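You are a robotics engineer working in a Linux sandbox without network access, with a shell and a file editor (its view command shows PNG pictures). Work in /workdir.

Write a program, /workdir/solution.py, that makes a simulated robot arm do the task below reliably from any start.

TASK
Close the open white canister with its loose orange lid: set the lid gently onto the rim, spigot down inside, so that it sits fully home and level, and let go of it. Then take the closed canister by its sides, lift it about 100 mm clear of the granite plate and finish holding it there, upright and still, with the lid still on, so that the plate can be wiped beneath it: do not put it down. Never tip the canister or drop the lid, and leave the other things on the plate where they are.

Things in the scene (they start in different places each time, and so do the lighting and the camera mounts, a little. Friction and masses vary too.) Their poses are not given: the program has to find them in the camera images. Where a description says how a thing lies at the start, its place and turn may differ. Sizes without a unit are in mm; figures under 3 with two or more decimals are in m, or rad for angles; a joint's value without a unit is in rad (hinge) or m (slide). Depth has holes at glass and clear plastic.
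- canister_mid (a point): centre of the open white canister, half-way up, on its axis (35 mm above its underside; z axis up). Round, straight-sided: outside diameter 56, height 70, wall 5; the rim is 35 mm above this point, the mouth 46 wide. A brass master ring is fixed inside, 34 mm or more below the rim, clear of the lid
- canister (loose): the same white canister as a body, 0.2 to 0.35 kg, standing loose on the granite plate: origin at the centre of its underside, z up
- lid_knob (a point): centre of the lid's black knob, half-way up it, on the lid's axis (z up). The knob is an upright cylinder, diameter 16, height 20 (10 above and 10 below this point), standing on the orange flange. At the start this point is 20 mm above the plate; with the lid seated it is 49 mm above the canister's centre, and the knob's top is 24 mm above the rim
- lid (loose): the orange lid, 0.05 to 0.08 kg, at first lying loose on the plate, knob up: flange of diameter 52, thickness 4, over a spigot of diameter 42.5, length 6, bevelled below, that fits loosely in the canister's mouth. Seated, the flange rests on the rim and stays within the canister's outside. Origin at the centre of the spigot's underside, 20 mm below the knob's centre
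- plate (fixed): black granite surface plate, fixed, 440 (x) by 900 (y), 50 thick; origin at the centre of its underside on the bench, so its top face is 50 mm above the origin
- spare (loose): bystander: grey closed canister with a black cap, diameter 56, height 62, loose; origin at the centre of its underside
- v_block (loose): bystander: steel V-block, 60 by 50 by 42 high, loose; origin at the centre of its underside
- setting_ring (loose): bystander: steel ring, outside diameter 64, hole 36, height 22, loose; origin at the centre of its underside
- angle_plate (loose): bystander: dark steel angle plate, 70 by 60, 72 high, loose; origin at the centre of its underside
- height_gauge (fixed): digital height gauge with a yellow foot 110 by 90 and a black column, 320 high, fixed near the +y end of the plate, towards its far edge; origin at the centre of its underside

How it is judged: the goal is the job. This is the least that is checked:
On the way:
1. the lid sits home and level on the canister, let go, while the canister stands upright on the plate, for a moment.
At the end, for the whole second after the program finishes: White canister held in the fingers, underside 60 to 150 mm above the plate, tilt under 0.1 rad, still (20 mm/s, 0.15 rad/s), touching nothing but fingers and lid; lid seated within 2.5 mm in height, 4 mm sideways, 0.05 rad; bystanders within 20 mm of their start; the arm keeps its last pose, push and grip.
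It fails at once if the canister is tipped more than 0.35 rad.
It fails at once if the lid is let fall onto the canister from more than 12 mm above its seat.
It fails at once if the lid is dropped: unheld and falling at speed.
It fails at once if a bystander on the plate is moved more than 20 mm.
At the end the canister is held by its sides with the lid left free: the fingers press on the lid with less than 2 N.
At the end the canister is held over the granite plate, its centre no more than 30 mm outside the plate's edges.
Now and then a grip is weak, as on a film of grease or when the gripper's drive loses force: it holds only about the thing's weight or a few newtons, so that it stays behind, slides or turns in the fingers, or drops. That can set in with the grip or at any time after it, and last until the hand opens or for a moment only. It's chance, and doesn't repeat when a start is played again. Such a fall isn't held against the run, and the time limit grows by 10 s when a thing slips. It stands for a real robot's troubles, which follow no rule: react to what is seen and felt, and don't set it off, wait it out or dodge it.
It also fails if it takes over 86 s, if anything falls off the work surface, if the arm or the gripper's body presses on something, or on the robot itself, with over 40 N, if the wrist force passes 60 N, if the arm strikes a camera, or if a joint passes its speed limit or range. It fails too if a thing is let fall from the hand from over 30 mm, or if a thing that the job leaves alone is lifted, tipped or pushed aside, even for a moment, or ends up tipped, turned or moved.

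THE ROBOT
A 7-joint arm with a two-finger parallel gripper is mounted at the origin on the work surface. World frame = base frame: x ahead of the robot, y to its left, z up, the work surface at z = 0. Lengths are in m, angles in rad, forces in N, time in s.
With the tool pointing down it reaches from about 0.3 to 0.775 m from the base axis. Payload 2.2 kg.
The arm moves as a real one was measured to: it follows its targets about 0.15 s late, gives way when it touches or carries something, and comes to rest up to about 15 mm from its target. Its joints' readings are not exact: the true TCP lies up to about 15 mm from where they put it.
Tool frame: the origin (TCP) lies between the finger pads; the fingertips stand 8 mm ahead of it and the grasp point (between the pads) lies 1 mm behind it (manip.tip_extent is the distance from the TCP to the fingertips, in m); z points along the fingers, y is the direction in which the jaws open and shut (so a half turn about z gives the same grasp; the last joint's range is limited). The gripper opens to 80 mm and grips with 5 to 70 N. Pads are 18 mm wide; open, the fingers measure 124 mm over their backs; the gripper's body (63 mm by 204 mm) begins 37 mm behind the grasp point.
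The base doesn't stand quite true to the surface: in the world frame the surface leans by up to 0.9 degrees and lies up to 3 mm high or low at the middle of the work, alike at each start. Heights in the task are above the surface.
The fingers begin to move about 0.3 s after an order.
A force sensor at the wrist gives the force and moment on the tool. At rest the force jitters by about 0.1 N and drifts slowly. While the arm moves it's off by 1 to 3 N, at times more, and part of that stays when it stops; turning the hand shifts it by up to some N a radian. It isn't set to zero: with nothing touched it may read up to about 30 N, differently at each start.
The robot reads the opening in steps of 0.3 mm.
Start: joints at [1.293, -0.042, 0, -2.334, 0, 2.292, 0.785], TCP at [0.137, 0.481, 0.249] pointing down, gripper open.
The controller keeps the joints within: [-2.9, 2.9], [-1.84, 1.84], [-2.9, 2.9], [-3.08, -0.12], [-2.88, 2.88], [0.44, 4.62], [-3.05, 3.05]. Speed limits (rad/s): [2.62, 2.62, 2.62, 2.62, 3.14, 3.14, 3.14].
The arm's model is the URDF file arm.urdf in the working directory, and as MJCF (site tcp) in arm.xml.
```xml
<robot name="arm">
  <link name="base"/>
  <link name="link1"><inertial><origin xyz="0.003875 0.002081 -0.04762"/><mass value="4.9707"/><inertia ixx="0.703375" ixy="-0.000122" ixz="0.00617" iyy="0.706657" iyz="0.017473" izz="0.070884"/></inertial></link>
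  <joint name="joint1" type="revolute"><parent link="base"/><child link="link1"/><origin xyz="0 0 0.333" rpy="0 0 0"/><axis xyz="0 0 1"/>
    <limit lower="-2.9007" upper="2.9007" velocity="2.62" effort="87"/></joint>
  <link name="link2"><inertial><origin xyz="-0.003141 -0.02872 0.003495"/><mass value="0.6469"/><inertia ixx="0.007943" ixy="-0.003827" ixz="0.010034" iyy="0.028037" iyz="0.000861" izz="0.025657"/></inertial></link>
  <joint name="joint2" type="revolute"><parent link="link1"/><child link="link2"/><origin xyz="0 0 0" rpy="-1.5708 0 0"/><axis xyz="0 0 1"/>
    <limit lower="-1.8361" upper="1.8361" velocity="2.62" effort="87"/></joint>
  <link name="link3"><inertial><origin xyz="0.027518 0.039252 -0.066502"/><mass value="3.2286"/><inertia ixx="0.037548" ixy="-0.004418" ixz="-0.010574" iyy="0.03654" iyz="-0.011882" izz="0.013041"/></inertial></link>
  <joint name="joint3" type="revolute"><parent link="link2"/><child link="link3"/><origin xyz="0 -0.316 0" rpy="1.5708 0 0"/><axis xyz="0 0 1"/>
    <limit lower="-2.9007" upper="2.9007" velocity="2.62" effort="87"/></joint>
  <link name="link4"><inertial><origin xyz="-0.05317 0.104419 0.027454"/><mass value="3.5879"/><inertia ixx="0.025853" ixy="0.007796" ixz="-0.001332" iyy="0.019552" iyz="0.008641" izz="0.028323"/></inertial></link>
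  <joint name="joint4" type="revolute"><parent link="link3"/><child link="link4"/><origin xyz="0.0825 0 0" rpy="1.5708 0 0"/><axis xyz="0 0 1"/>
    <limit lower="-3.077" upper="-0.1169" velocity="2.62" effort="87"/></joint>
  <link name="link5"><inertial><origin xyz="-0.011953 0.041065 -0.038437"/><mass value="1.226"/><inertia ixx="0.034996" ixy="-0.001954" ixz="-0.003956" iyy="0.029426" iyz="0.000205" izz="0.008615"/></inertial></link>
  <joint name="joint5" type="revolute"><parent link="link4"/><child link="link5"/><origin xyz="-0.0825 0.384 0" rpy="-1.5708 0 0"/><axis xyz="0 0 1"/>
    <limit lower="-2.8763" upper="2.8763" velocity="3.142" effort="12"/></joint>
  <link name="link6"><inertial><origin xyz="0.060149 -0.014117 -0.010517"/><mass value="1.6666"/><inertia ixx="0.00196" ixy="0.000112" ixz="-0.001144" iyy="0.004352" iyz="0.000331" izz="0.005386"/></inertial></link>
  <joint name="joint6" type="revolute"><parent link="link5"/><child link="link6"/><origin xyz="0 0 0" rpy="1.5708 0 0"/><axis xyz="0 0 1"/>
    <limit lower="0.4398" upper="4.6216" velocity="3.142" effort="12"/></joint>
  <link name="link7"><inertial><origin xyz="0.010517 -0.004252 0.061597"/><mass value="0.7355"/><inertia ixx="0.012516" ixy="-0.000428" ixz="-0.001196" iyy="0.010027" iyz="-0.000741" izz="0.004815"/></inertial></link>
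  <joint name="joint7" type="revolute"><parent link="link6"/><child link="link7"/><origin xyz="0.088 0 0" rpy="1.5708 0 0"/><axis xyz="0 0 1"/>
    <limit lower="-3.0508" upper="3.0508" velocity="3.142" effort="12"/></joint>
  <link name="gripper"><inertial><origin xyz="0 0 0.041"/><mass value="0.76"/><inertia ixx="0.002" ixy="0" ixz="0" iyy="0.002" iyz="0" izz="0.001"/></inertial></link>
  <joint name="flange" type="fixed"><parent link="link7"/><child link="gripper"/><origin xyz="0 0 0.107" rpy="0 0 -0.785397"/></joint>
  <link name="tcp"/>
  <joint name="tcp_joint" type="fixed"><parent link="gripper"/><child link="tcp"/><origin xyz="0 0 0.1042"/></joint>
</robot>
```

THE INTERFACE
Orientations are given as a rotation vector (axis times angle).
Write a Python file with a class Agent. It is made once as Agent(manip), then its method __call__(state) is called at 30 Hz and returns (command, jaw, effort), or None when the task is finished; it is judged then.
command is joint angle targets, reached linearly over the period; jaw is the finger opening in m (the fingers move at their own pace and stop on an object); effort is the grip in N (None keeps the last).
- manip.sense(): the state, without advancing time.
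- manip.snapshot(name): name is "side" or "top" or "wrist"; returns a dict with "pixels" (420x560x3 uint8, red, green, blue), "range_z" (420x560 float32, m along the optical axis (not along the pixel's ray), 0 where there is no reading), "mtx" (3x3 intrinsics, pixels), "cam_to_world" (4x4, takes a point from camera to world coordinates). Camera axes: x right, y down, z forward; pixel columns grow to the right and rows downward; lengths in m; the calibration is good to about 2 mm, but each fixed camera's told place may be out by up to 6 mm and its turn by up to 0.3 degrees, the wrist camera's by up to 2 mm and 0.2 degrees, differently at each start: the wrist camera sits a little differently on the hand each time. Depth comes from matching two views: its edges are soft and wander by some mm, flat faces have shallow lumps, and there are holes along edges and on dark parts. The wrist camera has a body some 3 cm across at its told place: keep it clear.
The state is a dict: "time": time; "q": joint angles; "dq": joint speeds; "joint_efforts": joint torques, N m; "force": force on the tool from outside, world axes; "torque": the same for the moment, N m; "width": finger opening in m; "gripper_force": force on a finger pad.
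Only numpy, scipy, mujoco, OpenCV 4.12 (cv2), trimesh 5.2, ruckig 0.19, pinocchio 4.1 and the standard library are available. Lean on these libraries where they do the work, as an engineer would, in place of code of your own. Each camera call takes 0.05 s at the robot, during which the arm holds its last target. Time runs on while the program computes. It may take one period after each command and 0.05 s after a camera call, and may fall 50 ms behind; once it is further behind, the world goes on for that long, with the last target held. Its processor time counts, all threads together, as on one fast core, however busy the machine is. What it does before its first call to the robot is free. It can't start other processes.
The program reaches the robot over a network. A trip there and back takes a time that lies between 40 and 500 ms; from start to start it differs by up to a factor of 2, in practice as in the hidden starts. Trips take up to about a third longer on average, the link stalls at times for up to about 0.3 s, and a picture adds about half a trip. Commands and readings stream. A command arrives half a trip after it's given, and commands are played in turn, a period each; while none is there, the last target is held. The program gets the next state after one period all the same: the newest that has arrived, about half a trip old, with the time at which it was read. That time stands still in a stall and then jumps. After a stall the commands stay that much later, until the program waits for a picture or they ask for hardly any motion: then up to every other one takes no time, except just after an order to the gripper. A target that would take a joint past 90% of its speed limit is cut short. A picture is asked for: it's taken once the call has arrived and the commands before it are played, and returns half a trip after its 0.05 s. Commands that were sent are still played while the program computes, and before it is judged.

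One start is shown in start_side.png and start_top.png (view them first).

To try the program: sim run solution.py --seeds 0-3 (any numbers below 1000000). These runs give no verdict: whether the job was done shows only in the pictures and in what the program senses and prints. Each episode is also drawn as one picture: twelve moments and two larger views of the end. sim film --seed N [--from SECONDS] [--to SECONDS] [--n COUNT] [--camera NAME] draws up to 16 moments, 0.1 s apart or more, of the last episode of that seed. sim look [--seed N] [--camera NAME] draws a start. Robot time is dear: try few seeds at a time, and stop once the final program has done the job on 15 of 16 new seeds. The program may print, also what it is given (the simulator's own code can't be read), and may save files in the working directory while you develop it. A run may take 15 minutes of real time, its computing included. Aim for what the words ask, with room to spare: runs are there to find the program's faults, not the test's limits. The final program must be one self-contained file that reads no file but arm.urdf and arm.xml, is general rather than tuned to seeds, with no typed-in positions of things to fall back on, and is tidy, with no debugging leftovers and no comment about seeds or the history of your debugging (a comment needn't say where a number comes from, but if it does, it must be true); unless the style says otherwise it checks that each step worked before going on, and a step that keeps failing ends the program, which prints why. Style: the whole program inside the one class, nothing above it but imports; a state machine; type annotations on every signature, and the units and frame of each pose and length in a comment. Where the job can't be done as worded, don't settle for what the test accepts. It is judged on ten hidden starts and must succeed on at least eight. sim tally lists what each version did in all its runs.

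View /workdir/start_side.png

View /workdir/start_top.png

```bash
cd /workdir; ls -la; cat arm.xml; sim --help; sim run --help; sim film --help; sim look --help; nproc; python -V
```

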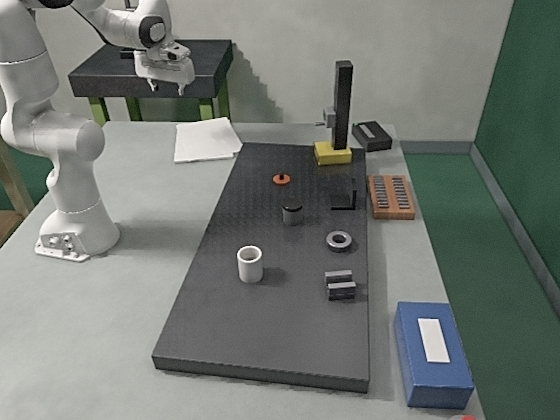

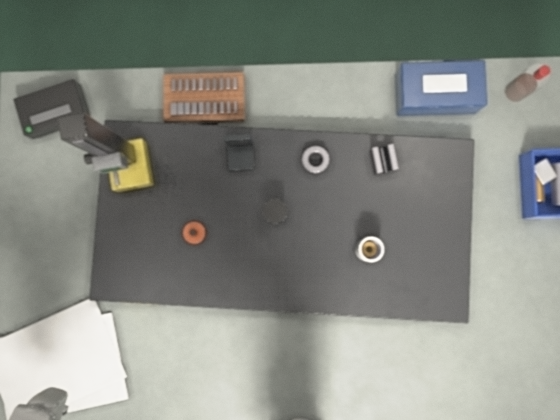

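```text
total 604
drwxr-xr-x  3 agent agent   4096 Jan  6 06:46 .
drwxr-xr-x 23 root  root    4096 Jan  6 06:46 ..
-rw-r--r--  1 agent agent   3568 Jan  1  1970 arm.urdf
-rw-r--r--  1 agent agent   2541 Jan  1  1970 arm.xml
drwxr-xr-x  2 agent agent   4096 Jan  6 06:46 pics
-rw-r--r--  1 agent agent 329093 Jan  1  1970 start_side.png
-rw-r--r--  1 agent agent 263599 Jan  1  1970 start_top.png
<mujoco model="arm">
  <compiler angle="radian" eulerseq="XYZ"/>
  <worldbody>
    <body name="link1" pos="0 0 0.333" euler="0 0 0">
      <joint name="joint1" axis="0 0 1" range="-2.9007 2.9007" armature="0.135"/>
      <inertial pos="0.003875 0.002081 -0.04762" mass="4.9707" fullinertia="0.703375 0.706657 0.070884 -0.000122 0.00617 0.017473"/>
      <body name="link2" pos="0 0 0" euler="-1.5708 0 0">
        <joint name="joint2" axis="0 0 1" range="-1.8361 1.8361" armature="0.271"/>
        <inertial pos="-0.003141 -0.02872 0.003495" mass="0.6469" fullinertia="0.007943 0.028037 0.025657 -0.003827 0.010034 0.000861"/>
        <body name="link3" pos="0 -0.316 0" euler="1.5708 0 0">
          <joint name="joint3" axis="0 0 1" range="-2.9007 2.9007" armature="0.0984"/>
          <inertial pos="0.027518 0.039252 -0.066502" mass="3.2286" fullinertia="0.037548 0.03654 0.013041 -0.004418 -0.010574 -0.011882"/>
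          <body name="link4" pos="0.0825 0 0" euler="1.5708 0 0">
            <joint name="joint4" axis="0 0 1" range="-3.077 -0.1169" armature="0.0771"/>
            <inertial pos="-0.05317 0.104419 0.027454" mass="3.5879" fullinertia="0.025853 0.019552 0.028323 0.007796 -0.001332 0.008641"/>
            <body name="link5" pos="-0.0825 0.384 0" euler="-1.5708 0 0">
              <joint name="joint5" axis="0 0 1" range="-2.8763 2.8763" armature="0.0378"/>
              <inertial pos="-0.011953 0.041065 -0.038437" mass="1.226" fullinertia="0.034996 0.029426 0.008615 -0.001954 -0.003956 0.000205"/>
              <body name="link6" pos="0 0 0" euler="1.5708 0 0">
                <joint name="joint6" axis="0 0 1" range="0.4398 4.6216" armature="0.0402"/>
                <inertial pos="0.060149 -0.014117 -0.010517" mass="1.6666" fullinertia="0.00196 0.004352 0.005386 0.000112 -0.001144 0.000331"/>
                <body name="link7" pos="0.088 0 0" euler="1.5708 0 0">
                  <joint name="joint7" axis="0 0 1" range="-3.0508 3.0508" armature="0.0228"/>
                  <inertial pos="0.010517 -0.004252 0.061597" mass="0.7355" fullinertia="0.012516 0.010027 0.004815 -0.000428 -0.001196 -0.000741"/>
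                  <body name="gripper" pos="0 0 0.107" euler="0 0 -0.785397">
                    <inertial pos="0 0 0.041" mass="0.76" diaginertia="0.002 0.002 0.001"/>
                    <site name="tcp" pos="0 0 0.1042"/>
                  </body>
                </body>
              </body>
            </body>
          </body>
        </body>
      </body>
    </body>
  </worldbody>
</mujoco>usage: sim [-h] {run,look,film,tally} ...

positional arguments:
  {run,look,film,tally}

options:
  -h, --help            show this help message and exit
usage: sim run [-h] [--seeds SEEDS] [--film] program

positional arguments:
  program

options:
  -h, --help     show this help message and exit
  --seeds SEEDS
  --film
usage: sim film [-h] [--seed SEED] [--from START] [--to STOP] [--n N]
                [--camera CAMERA]

options:
  -h, --help       show this help message and exit
  --seed SEED
  --from START
  --to STOP
  --n N
  --camera CAMERA
usage: sim look [-h] [--seed SEED] [--camera CAMERA]

options:
  -h, --help       show this help message and exit
  --seed SEED
  --camera CAMERA
4
Python 3.13.15
```

```bash
cd /workdir; for s in 1 2 3 4 5 6; do sim look --seed $s --camera top; done; sim look --seed 1 --camera wrist; sim look --seed 1; ls pics; sim tally; python -c "import matplotlib; print(1)"
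```

```text
picture: /workdir/pics/look_1.png
picture: /workdir/pics/look_2.png
picture: /workdir/pics/look_3.png
picture: /workdir/pics/look_4.png
picture: /workdir/pics/look_5.png
picture: /workdir/pics/look_6.png
picture: /workdir/pics/look_7.png
picture: /workdir/pics/look_8.png
look_1.png
look_2.png
look_3.png
look_4.png
look_5.png
look_6.png
look_7.png
look_8.png
no runs yet
Traceback (most recent call last):
  File "<string>", line 1, in <module>
    import matplotlib; print(1)
    ^^^^^^^^^^^^^^^^^
ModuleNotFoundError: No module named 'matplotlib'
```

```bash
cd /workdir; python -c "
import cv2,numpy as np
I=[cv2.imread(f'pics/look_{i}.png') for i in range(1,9)]
print([i.shape for i in I])
I=[cv2.resize(i,(560,420)) for i in I]+[np.zeros((420,560,3),np.uint8)]
cv2.imwrite('m.png',np.vstack([np.hstack(I[i:i+3]) for i in (0,3,6)]))"
```

View /workdir/m.png

```text
[(420, 560, 3), (420, 560, 3), (420, 560, 3), (420, 560, 3), (420, 560, 3), (420, 560, 3), (420, 560, 3), (420, 560, 3)]
```

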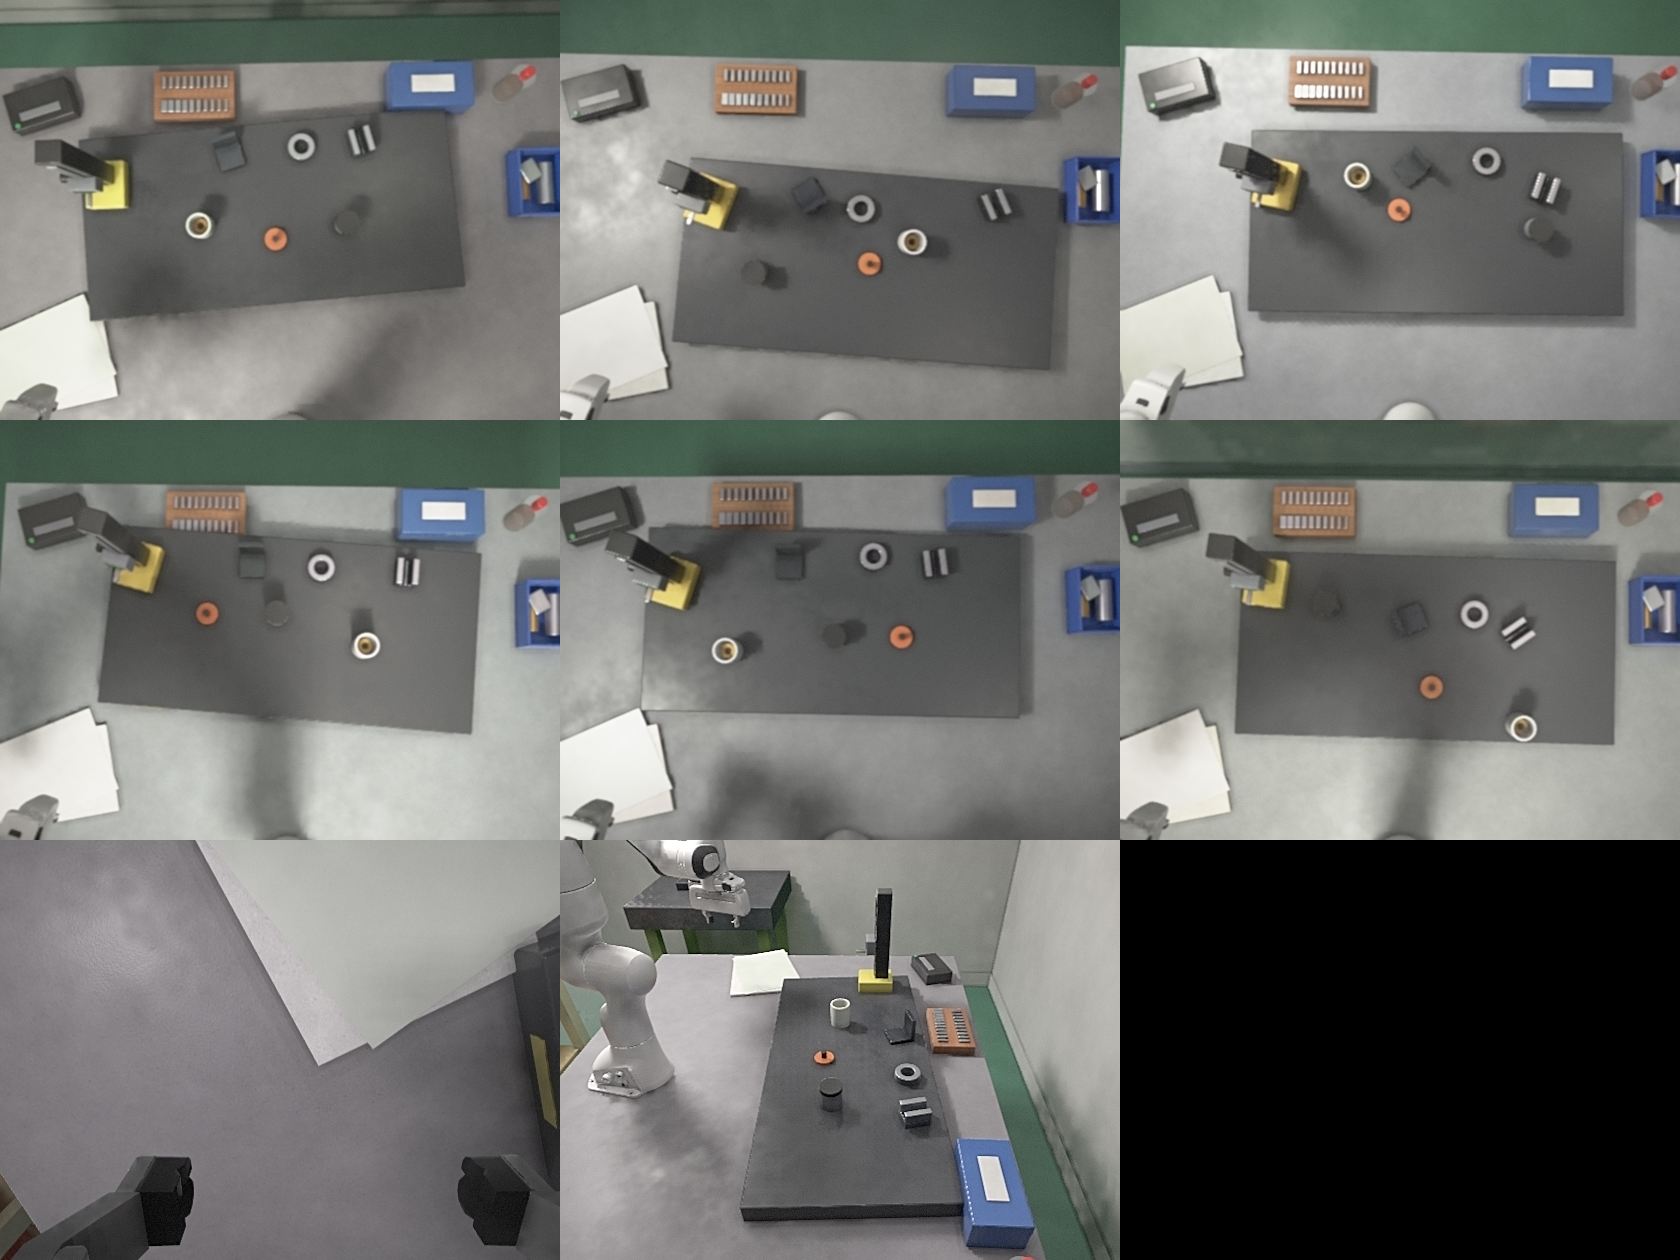

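```bash
mkdir -p /workdir/d; cd /workdir; cat > probe.py <<'E'
import numpy as np, mujoco, cv2, pickle
from scipy.spatial.transform import Rotation as Ro
class Agent:
    def __init__(s,m):
        s.m=m; s.M=mujoco.MjModel.from_xml_path('arm.xml'); s.D=mujoco.MjData(s.M); s.g=s.run(); s.log=[]; s.pics=[]; s.jaw=.08;s.tag=''
    def fk(s,q):
        s.D.qpos[:]=q; mujoco.mj_kinematics(s.M,s.D); mujoco.mj_comPos(s.M,s.D)
        return s.D.site_xpos[0].copy(), s.D.site_xmat[0].reshape(3,3).copy()
    def ik(s,p,R,q):
        q=q.copy()
        for i in range(30):
            a,B=s.fk(q); e=np.r_[p-a,Ro.from_matrix(R@B.T).as_rotvec()]
            J=np.zeros((6,7)); mujoco.mj_jacSite(s.M,s.D,J[:3],J[3:],0)
            k=[0,1,3,4,5,6]; q[k]+=np.linalg.solve(J[:,k],e)
            if abs(e).max()<1e-6:break
        return q
    def snap(s,n):
        t=s.m.sense()['time']; d=s.m.snapshot(n); d['name']=n; d['st']=s.m.sense(); d['t0']=t; d['tag']=s.tag; s.pics.append(d); return d
    def move(s,p,R,T,w=1.):
        q0=s.q; q1=s.ik(np.array(p),R,q0); n=int(T*30)
        for i in range(1,n+1):
            u=i/n; s.q=q0+(q1-q0)*u**3*(10-15*u+6*u*u); yield
        for i in range(int(w*30)): yield
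        a,B=s.fk(s.st['q']); print(s.tag,round(s.st['time'],2),np.round(p,4),'err',np.round((a-p)*1e3,2),np.round(Ro.from_matrix(B@R.T).as_rotvec(),4),np.round(s.st['force'],2), np.round((s.st['q']-s.q)*1e3,1))
    def cloud(s,d):
        v,u=np.mgrid[:420,:560]; K=d['mtx']; z=d['range_z']; T=d['cam_to_world']
        return np.stack([(u-K[0,2])/K[0,0]*z,(v-K[1,2])/K[1,1]*z,z],-1)@T[:3,:3].T+T[:3,3]
    def run(s):
        s.q=s.st['q'].copy(); print(s.m.tip_extent,[a for a in dir(s.m) if a[0]!='_'])
        d=s.snap('top'); s.snap('side'); s.snap('wrist')
        P=s.cloud(d); h=cv2.cvtColor(d['pixels'],cv2.COLOR_RGB2HSV)
        reg=(P[...,0]>.28)&(P[...,0]<.72)&(abs(P[...,1])<.35)
        lid=np.median(P[reg&(h[...,0]<15)&(h[...,1]>120)&(P[...,2]>.04)&(P[...,2]<.075)],0)
        can=np.median(P[reg&(h[...,2]>180)&(h[...,1]<50)&(P[...,2]>.1)&(P[...,2]<.135)],0)
        print(lid,can)
        R=np.diag([1.,-1,-1])
        yield from s.move([.4,.2,.25],R,1.5,0)
        for n,c,zs in (('can',can,(.25,.19,.15)),('lid',lid,(.25,.17,.12))):
            for z in zs:
                s.tag=f'{n}{z}'; yield from s.move([c[0],c[1],z],R,1.5); s.snap('wrist')
        s.snap('top');s.snap('side')
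        p=np.array([c[0],c[1],.12]); s.tag='step'
        for ax in range(3):
            for dd in (1,1,1,1,2,-1,-1,-1,-1,-2,-2):
                p[ax]+=dd*1e-3; yield from s.move(p,R,.2,.6)
        s.snap('wrist')
        for j in (.04,.016,0.): 
            s.jaw=j; s.tag=f'jaw{j}'; yield from s.move(p,R,.2,1.3); s.snap('wrist')
        s.jaw=.08
        for a in (1.,-1.):
            s.tag=f'yaw{a}'; yield from s.move([c[0],c[1],.17],Ro.from_rotvec([0,0,a]).as_matrix()@R,2.); s.snap('wrist')
        pickle.dump((s.log,s.pics),open('d/probe.pkl','wb'))
    def __call__(s,st):
        s.st=st
        try: next(s.g)
        except StopIteration: return None
        s.log.append((dict(st),s.q.copy(),s.jaw,s.tag)); return s.q,s.jaw,20
E
time sim run probe.py --seeds 1
```

```text
seed 1: ran (63.16 s, 0.05 s of it while the program computed)
  peaks (forces smoothed over 0.04 s; joint_speed as a share of its limit): {'wrist_N': 2.05, 'joint_speed': 0.57}
  printed:
    0.008 ['MotionError', 'sense', 'snapshot', 'tip_extent']
    [0.49266386 0.03350977 0.0582857 ] [0.52259089 0.20668596 0.10679579]
     2.88 [0.4  0.2  0.25] err [-19.77  67.96  -4.66] [-0.0055  0.0197  0.331 ] [  0.79 -17.57  -7.41] [ 178.3   69.6  -28.9   67.4   -0.   -17.7 -181.4]
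    can0.25 5.39 [0.5226 0.2067 0.25  ] err [-0.31  1.09 -3.14] [ 0.0057 -0.0189 -0.0171] [ -0.05 -17.24  -7.58] [ 16.8  -4.2 -14.7 -19.7  -0.   35.1  19.4]
    can0.19 8.39 [0.5226 0.2067 0.19  ] err [-1.45  0.46 -0.53] [-0.0114  0.0192 -0.0169] [  0.38 -17.37  -7.44] [ 16.9   6.6 -14.7  13.8   0.  -29.3  19.4]
    can0.15 11.37 [0.5226 0.2067 0.15  ] err [-1.37  0.32 -0.57] [-0.0123  0.0186 -0.0166] [  0.35 -17.22  -7.79] [ 16.9   5.8 -14.7  13.3   0.  -29.4  19.4]
    lid0.25 14.43 [0.4927 0.0335 0.25  ] err [ 5.68  1.62 -3.87] [ 0.0012 -0.0089 -0.0168] [ -0.04 -16.96  -8.29] [ 15.7  18.3 -13.3   8.2  -0.   19.1  19.2]
    lid0.17 17.42 [0.4927 0.0335 0.17  ] err [-1.1   0.92 -0.6 ] [-0.003   0.0213 -0.0168] [ -0.35 -17.24  -7.71] [ 15.7   6.1 -13.3  12.5  -0.  -27.9  19.2]
    lid0.12 20.43 [0.4927 0.0335 0.12  ] err [-1.25  0.63 -0.57] [-0.0044  0.0205 -0.0165] [ -0.33 -17.48  -8.  ] [ 15.7   4.  -13.3  10.9   0.  -27.7  19.2]
    step 22.7 [0.4937 0.0335 0.12  ] err [-2.06  0.65 -0.5 ] [-0.0043  0.0196 -0.0166] [ -0.39 -17.6   -7.77] [ 15.8   1.9 -13.3   7.5   0.  -25.5  19.3]
    step 23.5 [0.4947 0.0335 0.12  ] err [-2.86  0.66 -0.41] [-0.0042  0.0186 -0.0166] [ -0.39 -17.45  -7.68] [ 16.   -0.3 -13.3   4.1   0.  -23.4  19.4]
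    step 24.29 [0.4957 0.0335 0.12  ] err [-3.65  0.67 -0.33] [-0.0042  0.0177 -0.0166] [ -0.38 -17.58  -7.73] [ 16.1  -2.5 -13.3   0.7   0.  -21.2  19.6]
    step 25.08 [0.4967 0.0335 0.12  ] err [-4.45  0.7  -0.25] [-0.0041  0.0168 -0.0165] [ -0.03 -17.41  -7.69] [ 16.2  -4.7 -13.3  -2.7   0.  -19.   19.7]
    step 25.88 [0.4987 0.0335 0.12  ] err [-4.94  0.8   0.29] [-0.0039  0.0144 -0.0165] [  0.23 -16.95  -7.67] [ 16.5  -7.7 -13.3  -6.1   0.  -16.2  20. ]
    step 26.68 [0.4977 0.0335 0.12  ] err [-3.95  0.79  0.03] [-0.004   0.0148 -0.0165] [  0.15 -17.2   -7.7 ] [ 16.4  -4.8 -13.3  -2.4   0.  -17.5  19.8]
    step 27.49 [0.4967 0.0335 0.12  ] err [-2.97  0.79 -0.01] [-0.004   0.0149 -0.0165] [ 1.000e-02 -1.721e+01 -7.920e+00] [ 16.2  -2.5 -13.3   1.    0.  -18.7  19.7]
    step 28.23 [0.4957 0.0335 0.12  ] err [-1.98  0.79 -0.04] [-0.004   0.0149 -0.0165] [  0.22 -17.3   -7.93] [ 16.1  -0.2 -13.3   4.4   0.  -19.9  19.6]
    step 29.09 [0.4947 0.0335 0.12  ] err [-1.    0.8  -0.09] [-0.004   0.015  -0.0165] [  0.27 -17.27  -7.88] [ 16.    2.  -13.3   7.9   0.  -21.1  19.4]
    step 29.9 [0.4927 0.0335 0.12  ] err [-0.26  0.7  -0.96] [-0.0042  0.0175 -0.0166] [ 1.00e-02 -1.74e+01 -8.00e+00] [ 15.7   6.4 -13.3  12.2   0.  -23.6  19.2]
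    step 30.66 [0.4907 0.0335 0.12  ] err [ 0.16  0.59 -2.03] [-0.0044  0.0206 -0.0165] [  0.31 -17.01  -7.95] [ 15.4  10.7 -13.3  15.9   0.  -26.   18.9]
    step 31.49 [0.4907 0.0345 0.12  ] err [ 0.11  0.35 -2.04] [-0.0042  0.0207 -0.0151] [-1.000e-02 -1.736e+01 -7.870e+00] [ 13.4  10.6 -11.8  15.6   0.  -26.   16.8]
    step 32.27 [0.4907 0.0355 0.12  ] err [ 0.06  0.13 -2.03] [-0.0038  0.0207 -0.0137] [ -0.07 -17.46  -7.78] [ 11.3  10.4 -10.3  15.4   0.  -25.9  14.8]
    step 33.08 [0.4907 0.0365 0.12  ] err [-0.   -0.09 -2.03] [-0.0036  0.0207 -0.0122] [ -0.21 -17.49  -7.64] [  9.3  10.3  -8.9  15.1   0.  -25.8  12.8]
    step 33.88 [0.4907 0.0375 0.12  ] err [-0.07 -0.33 -2.04] [-0.0033  0.0207 -0.0108] [ -0.36 -17.56  -7.88] [  7.3  10.1  -7.4  14.9   0.  -25.7  10.8]
    step 34.69 [0.4907 0.0395 0.12  ] err [-0.19 -0.63 -2.04] [-0.0026  0.0208 -0.0076] [ -0.17 -17.31  -7.51] [  3.2   9.8  -4.2  14.3   0.  -25.5   6.7]
    step 35.46 [0.4907 0.0385 0.12  ] err [-0.19  0.37 -2.03] [-0.0026  0.0208 -0.0076] [ -0.11 -17.45  -7.43] [  5.3   9.9  -4.2  14.6   0.  -25.6   8.8]
    step 36.25 [0.4907 0.0375 0.12  ] err [-0.2   1.36 -2.04] [-0.0026  0.0208 -0.0076] [ -0.23 -17.45  -7.51] [  7.3  10.1  -4.2  14.9   0.  -25.7  10.8]
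    step 37.09 [0.4907 0.0365 0.12  ] err [-0.15  1.89 -2.03] [-0.0026  0.0208 -0.0086] [ -0.13 -17.78  -7.21] [  8.3  10.3  -4.2  15.1   0.  -25.8  12.8]
    step 37.89 [0.4907 0.0355 0.12  ] err [-0.08  1.86 -2.04] [-0.0026  0.0208 -0.0107] [ -0.15 -17.32  -7.46] [  8.3  10.4  -4.2  15.4   0.  -25.9  14.8]
    step 38.69 [0.4907 0.0335 0.12  ] err [ 0.08  1.81 -2.04] [-0.0025  0.0208 -0.0149] [  0.13 -17.02  -7.69] [  8.1  10.8  -4.2  15.9   0.  -26.   18.9]
    step 39.47 [0.4907 0.0315 0.12  ] err [ 0.21  1.87 -2.04] [-0.0025  0.0208 -0.0166] [ -0.18 -17.22  -7.67] [  8.3  11.   -4.2  16.3   0.  -26.2  20.7]
    step 40.28 [0.4907 0.0315 0.121 ] err [ 0.22  1.86 -3.03] [-0.0025  0.0208 -0.0166] [ -0.21 -17.1   -7.66] [  8.2  13.5  -4.2  16.3   0.  -23.7  20.7]
    step 41.09 [0.4907 0.0315 0.122 ] err [ 0.21  1.87 -4.04] [-0.0025  0.0208 -0.0166] [ -0.06 -16.99  -7.76] [  8.3  16.   -4.2  16.3   0.  -21.2  20.7]
    step 41.88 [0.4907 0.0315 0.123 ] err [ 0.21  1.87 -5.04] [-0.0025  0.0208 -0.0166] [ -0.15 -17.15  -7.61] [  8.3  18.5  -4.2  16.3   0.  -18.8  20.7]
    step 42.68 [0.4907 0.0315 0.124 ] err [ 0.62  1.9  -5.11] [-0.0023  0.0189 -0.0166] [ -0.29 -16.97  -7.86] [  8.3  19.1  -4.2  16.3   0.  -16.3  20.7]
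    step 43.48 [0.4907 0.0315 0.126 ] err [ 1.51  1.96 -5.03] [-0.002   0.0147 -0.0166] [  0.1  -17.15  -7.81] [  8.3  19.8  -4.2  16.2   0.  -11.3  20.7]
    step 44.29 [0.4907 0.0315 0.125 ] err [ 1.52  1.96 -4.03] [-0.002   0.0147 -0.0166] [ -0.08 -17.22  -8.07] [  8.3  17.3  -4.2  16.3   0.  -13.8  20.7]
    step 45.1 [0.4907 0.0315 0.124 ] err [ 1.51  1.95 -3.03] [-0.002   0.0147 -0.0166] [ -0.04 -17.29  -8.12] [  8.2  14.8  -4.2  16.3   0.  -16.3  20.7]
    step 45.88 [0.4907 0.0315 0.123 ] err [ 0.96  1.93 -2.41] [-0.0021  0.0158 -0.0166] [ -0.02 -17.57  -7.91] [  8.3  12.4  -4.2  15.2   0.  -18.8  20.7]
    step 46.69 [0.4907 0.0315 0.122 ] err [ 0.42  1.89 -1.78] [-0.0021  0.0169 -0.0166] [  0.03 -17.49  -8.03] [  8.3   9.9  -4.2  14.2   0.  -21.3  20.7]
    step 47.48 [0.4907 0.0315 0.12  ] err [-0.66  1.81 -0.52] [-0.0023  0.019  -0.0166] [ -0.2  -17.69  -7.85] [  8.3   4.9  -4.2  12.    0.  -26.2  20.7]
    step 48.27 [0.4907 0.0315 0.118 ] err [-1.33  1.76 -0.13] [-0.0025  0.0208 -0.0166] [  0.14 -17.61  -7.55] [  8.2   2.9  -4.2  11.    0.  -29.   20.7]
    jaw0.04 50.26 [0.4907 0.0315 0.118 ] err [-1.29  1.76 -0.14] [-0.0025  0.0206 -0.0166] [  0.29 -17.65  -7.35] [  8.3   3.   -4.2  11.    0.  -28.8  20.7]
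    jaw0.016 52.24 [0.4907 0.0315 0.118 ] err [-1.29  1.76 -0.14] [-0.0024  0.0206 -0.0166] [  0.18 -17.58  -7.38] [  8.2   3.   -4.2  11.    0.  -28.8  20.7]
    jaw0.0 54.21 [0.4907 0.0315 0.118 ] err [-1.28  1.76 -0.14] [-0.0025  0.0206 -0.0166] [  0.31 -17.51  -7.33] [  8.2   3.   -4.2  11.    0.  -28.8  20.7]
    yaw1.0 57.69 [0.4927 0.0335 0.17  ] err [ 2.94  0.27 -6.09] [ 0.0009 -0.0172 -0.0179] [  2.35 -17.26  -7.99] [ 4.5 15.2 -4.2 -5.1 -0.  37.4 18.2]
    yaw-1.0 61.19 [0.4927 0.0335 0.17  ] err [ 2.17  0.22 -6.43] [ 0.0003 -0.0135  0.0218] [ -1.16 -15.18  -8.03] [  4.5  15.2  -4.2  -5.1  -0.   33.7 -21.5]
seed 1 drawn, picture: /workdir/pics/film_1_1.png
1 run

real	0m31.057s
user	0m0.022s
sys	0m0.011s
```

```bash
cd /workdir; cat > a.py <<'E'
import pickle,cv2,numpy as np,probe
np.set_printoptions(precision=4,suppress=True,linewidth=170)
L,P=pickle.load(open('d/probe.pkl','rb')); A=probe.Agent(None)
for d in P:
    print(d['name'],d['tag'],d['t0'],d['st']['time'],d['mtx'][[0,1,0,1],[0,1,2,2]], d['cam_to_world'][:3,3])
    if d['name']=='wrist':
        p,R=A.fk(d['st']['q']);T=d['cam_to_world'];print('   ',R.T@(T[:3,3]-p),(R.T@T[:3,:3]).ravel())
W=[d for d in P if d['name']=='wrist']
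I=[d['pixels'][...,::-1] for d in W[1:13]]
cv2.imwrite('m.png',np.vstack([np.hstack(I[i:i+3]) for i in (0,3,6,9)]))
I=[cv2.applyColorMap(np.clip((A.cloud(d)[...,2]-.03)/.12*255,0,255).astype('u1'),cv2.COLORMAP_TURBO)*(d['range_z']>0)[...,None].astype('u1') for d in W[1:10]+P[:2]+W[-1:]]
cv2.imwrite('m2.png',np.vstack([np.hstack(I[i:i+3]) for i in (0,3,6,9)]))
for s,q,j,t in L[:100:3]:print(round(s['time'],3),q[0],s['q'][0],s['dq'][0])
for s,q,j,t in L:
    if t=='jaw0.04':print(round(s['time'],3),s['width'],s['gripper_force'])
print(L[-1][0])
E
python a.py
```

View /workdir/m.png

View /workdir/m2.png

```text
top  0.0 0.3417 [495.9111 495.9111 284.9924 213.5109] [0.4633 0.0223 1.2377]
side  0.3417 0.875 [435.799  435.799  283.9754 214.7863] [ 0.6172 -0.8698  0.8097]
wrist  0.875 1.3667 [369.2558 369.2558 285.4361 207.7482] [0.1432 0.5541 0.331 ]
    [ 0.0719 -0.0143 -0.0835] [ 0.0003 -0.9428 -0.3332  1.      0.0007 -0.0012  0.0013 -0.3332  0.9428]
wrist can0.25 5.3917 5.9 [369.2558 369.2558 285.4361 207.7482] [0.5929 0.2203 0.3318]
    [ 0.0719 -0.0143 -0.0835] [ 0.0003 -0.9428 -0.3332  1.      0.0007 -0.0011  0.0013 -0.3332  0.9428]
wrist can0.19 8.3917 8.8833 [369.2558 369.2558 285.4361 207.7482] [0.5949 0.2211 0.2714]
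    [ 0.0719 -0.0143 -0.0835] [ 0.0003 -0.9428 -0.3332  1.      0.0008 -0.0011  0.0013 -0.3332  0.9428]
wrist can0.15 11.3667 11.9333 [369.2558 369.2558 285.4361 207.7482] [0.5949 0.2211 0.2314]
    [ 0.0719 -0.0143 -0.0835] [ 0.0003 -0.9428 -0.3332  1.      0.0008 -0.0011  0.0013 -0.3332  0.9428]
wrist lid0.25 14.4333 14.9167 [369.2558 369.2558 285.4361 207.7482] [0.5698 0.0481 0.3303]
    [ 0.0719 -0.0143 -0.0835] [ 0.0003 -0.9428 -0.3332  1.      0.0007 -0.0011  0.0013 -0.3332  0.9428]
wrist lid0.17 17.4167 17.9333 [369.2558 369.2558 285.4361 207.7482] [0.5655 0.0477 0.2513]
    [ 0.0719 -0.0143 -0.0835] [ 0.0003 -0.9428 -0.3333  1.      0.0007 -0.0011  0.0013 -0.3333  0.9428]
wrist lid0.12 20.4333 20.925 [369.2558 369.2558 285.4361 207.7482] [0.5653 0.0476 0.2014]
    [ 0.0719 -0.0143 -0.0835] [ 0.0003 -0.9428 -0.3332  1.      0.0008 -0.0011  0.0013 -0.3332  0.9428]
top lid0.12 20.925 21.3833 [495.9111 495.9111 284.9924 213.5109] [0.4633 0.0223 1.2377]
side lid0.12 21.3833 21.8917 [435.799  435.799  283.9754 214.7863] [ 0.6172 -0.8698  0.8097]
wrist step 48.275 48.7583 [369.2558 369.2558 285.4361 207.7482] [0.5632 0.0465 0.1998]
    [ 0.0719 -0.0143 -0.0835] [ 0.0003 -0.9428 -0.3332  1.      0.0007 -0.0011  0.0013 -0.3332  0.9428]
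wrist jaw0.04 50.2583 50.75 [369.2558 369.2558 285.4361 207.7482] [0.5632 0.0465 0.1998]
    [ 0.0719 -0.0143 -0.0835] [ 0.0003 -0.9428 -0.3332  1.      0.0007 -0.0011  0.0013 -0.3332  0.9428]
wrist jaw0.016 52.2417 52.7 [369.2558 369.2558 285.4361 207.7482] [0.5632 0.0465 0.1998]
    [ 0.0719 -0.0143 -0.0835] [ 0.0003 -0.9428 -0.3333  1.      0.0007 -0.0011  0.0013 -0.3333  0.9428]
wrist jaw0.0 54.2083 54.7 [369.2558 369.2558 285.4361 207.7482] [0.5632 0.0465 0.1998]
    [ 0.0719 -0.0143 -0.0835] [ 0.0003 -0.9428 -0.3332  1.      0.0008 -0.0011  0.0013 -0.3332  0.9428]
wrist yaw1.0 57.6917 58.1917 [369.2558 369.2558 285.4361 207.7482] [0.5223 0.1015 0.248 ]
    [ 0.0719 -0.0143 -0.0835] [ 0.0003 -0.9428 -0.3332  1.      0.0007 -0.0011  0.0013 -0.3332  0.9428]
wrist yaw-1.0 61.1917 61.6583 [369.2558 369.2558 285.4361 207.7482] [ 0.5457 -0.018   0.2478]
    [ 0.0719 -0.0143 -0.0835] [ 0.0003 -0.9428 -0.3332  1.      0.0008 -0.0011  0.0013 -0.3332  0.9428]
0.0 1.2928134688767827 1.2929014757735557 -0.0018976785022032903
1.517 1.287825633843669 1.2928945449438307 0.001031483159944188
1.617 1.2685146662481281 1.2928966167790017 -0.0016228046942384146
1.692 1.229528959329141 1.2929011409874702 -0.00021207463794655062
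1.808 1.1695797588054828 1.2929017007096133 -0.00012441414367832628
1.917 1.0906548043312463 1.292903016320608 0.0008279792382873956
1.992 0.9972319709513653 1.2919492074869297 -0.041586132731810416
2.1 0.8954929105571394 1.2780394899138772 -0.2331532380816526
2.175 0.7925366933417566 1.254077220011459 -0.40609837166655816
2.317 0.695593449255818 1.1737804654020028 -0.7162045955309572
2.408 0.6112380094628608 1.100541949273856 -0.8734065828166537
2.492 0.5446035477948817 1.0231310039128907 -0.9759621228730455
2.583 0.49859522220786345 0.9303325723244803 -1.037269371453695
2.717 0.4731038162372958 0.7920721575018266 -1.0135026372885043
2.817 0.46421938045369915 0.6961054110802103 -0.8831866840081876
2.883 0.46352971452547687 0.6418018100727481 -0.746692101140115
2.967 0.463006380264275 0.5854152943481593 -0.6090916552288455
3.042 0.46098023246816455 0.544473229865127 -0.48412871657595324
3.208 0.45688976917248 0.48978065006477756 -0.1797097567430887
3.317 0.4505997715367509 0.47927921376487775 -0.028726276214965034
3.4 0.4423187974335673 0.4788317042828621 0.0009615757989632476
3.517 0.43251667503744523 0.4788292906968513 -0.0037060685663344852
3.617 0.42184199641369213 0.47663545255265205 -0.03977929027407327
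3.717 0.4110396111072725 0.4716261419710733 -0.058396525599890975
3.808 0.40086811973167324 0.4655301668191337 -0.07462587420814505
3.908 0.392017367557769 0.45744609679735043 -0.08563649850730339
3.983 0.38502593810268787 0.4505743228475275 -0.09053383829386195
4.108 0.3801986467186769 0.438993517805592 -0.09737475199177777
4.208 0.3775240341819675 0.4292409357028457 -0.08983412569564025
4.317 0.37659186028164077 0.41984902945582214 -0.08886080925880072
4.417 0.3765204679028429 0.41092495370607673 -0.08828384965914388
4.5 0.3765204679028429 0.40405557241385176 -0.07413450812414185
4.6 0.3765204679028429 0.3978690637441193 -0.05037511870812261
4.692 0.3765204679028429 0.39462548302523864 -0.023440685513023658
48.275 0.080066 0.0
48.792 0.080066 0.0
48.825 0.080066 0.0
48.85 0.080066 0.0
48.883 0.080066 0.0
48.925 0.080066 0.0
48.958 0.080066 0.0
48.992 0.080066 0.0
49.033 0.080066 0.0
49.067 0.080066 0.0
49.092 0.080066 0.0
49.092 0.080066 0.0
49.1 0.080066 0.0
49.133 0.080066 0.0
49.167 0.080066 0.0
49.242 0.080066 0.0
49.3 0.080066 0.0
49.333 0.080066 0.0
49.367 0.080066 0.0
49.4 0.080066 0.0
49.433 0.078862 0.0
49.45 0.077959 0.0
49.475 0.075852 0.0
49.508 0.073143 0.0
49.542 0.069832 0.0
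49.592 0.065016 0.0
49.625 0.061705 0.0
49.642 0.0602 0.0
49.675 0.056889 0.0
49.708 0.053578 0.0
49.767 0.047558 0.0
49.8 0.044247 0.0
49.825 0.042441 0.0
49.858 0.041237 0.0
49.892 0.040635 0.0
49.933 0.040334 0.0
49.967 0.040033 0.0
49.992 0.040033 0.0
50.025 0.040033 0.0
50.058 0.040033 0.0
50.092 0.040033 0.0
50.125 0.040033 0.0
50.158 0.040033 0.0
50.192 0.040033 0.0
50.225 0.040033 0.0
{'time': 61.1583, 'q': array([ 0.0723,  0.1053, -0.0041, -2.4177, -0.    ,  2.5365,  1.8318]), 'dq': array([-0.0013,  0.0002, -0.0006, -0.0009,  0.001 ,  0.0006,  0.0017]), 'joint_efforts': array([ -0.1326, -31.4095,   0.3132,  19.6306,   0.5954,   1.5677,   0.5201]), 'force': array([ -1.0065, -15.2491,  -7.9197]), 'torque': array([ 0.063 ,  0.0129, -0.0834]), 'gripper_force': 0.0, 'width': 0.080066}
```

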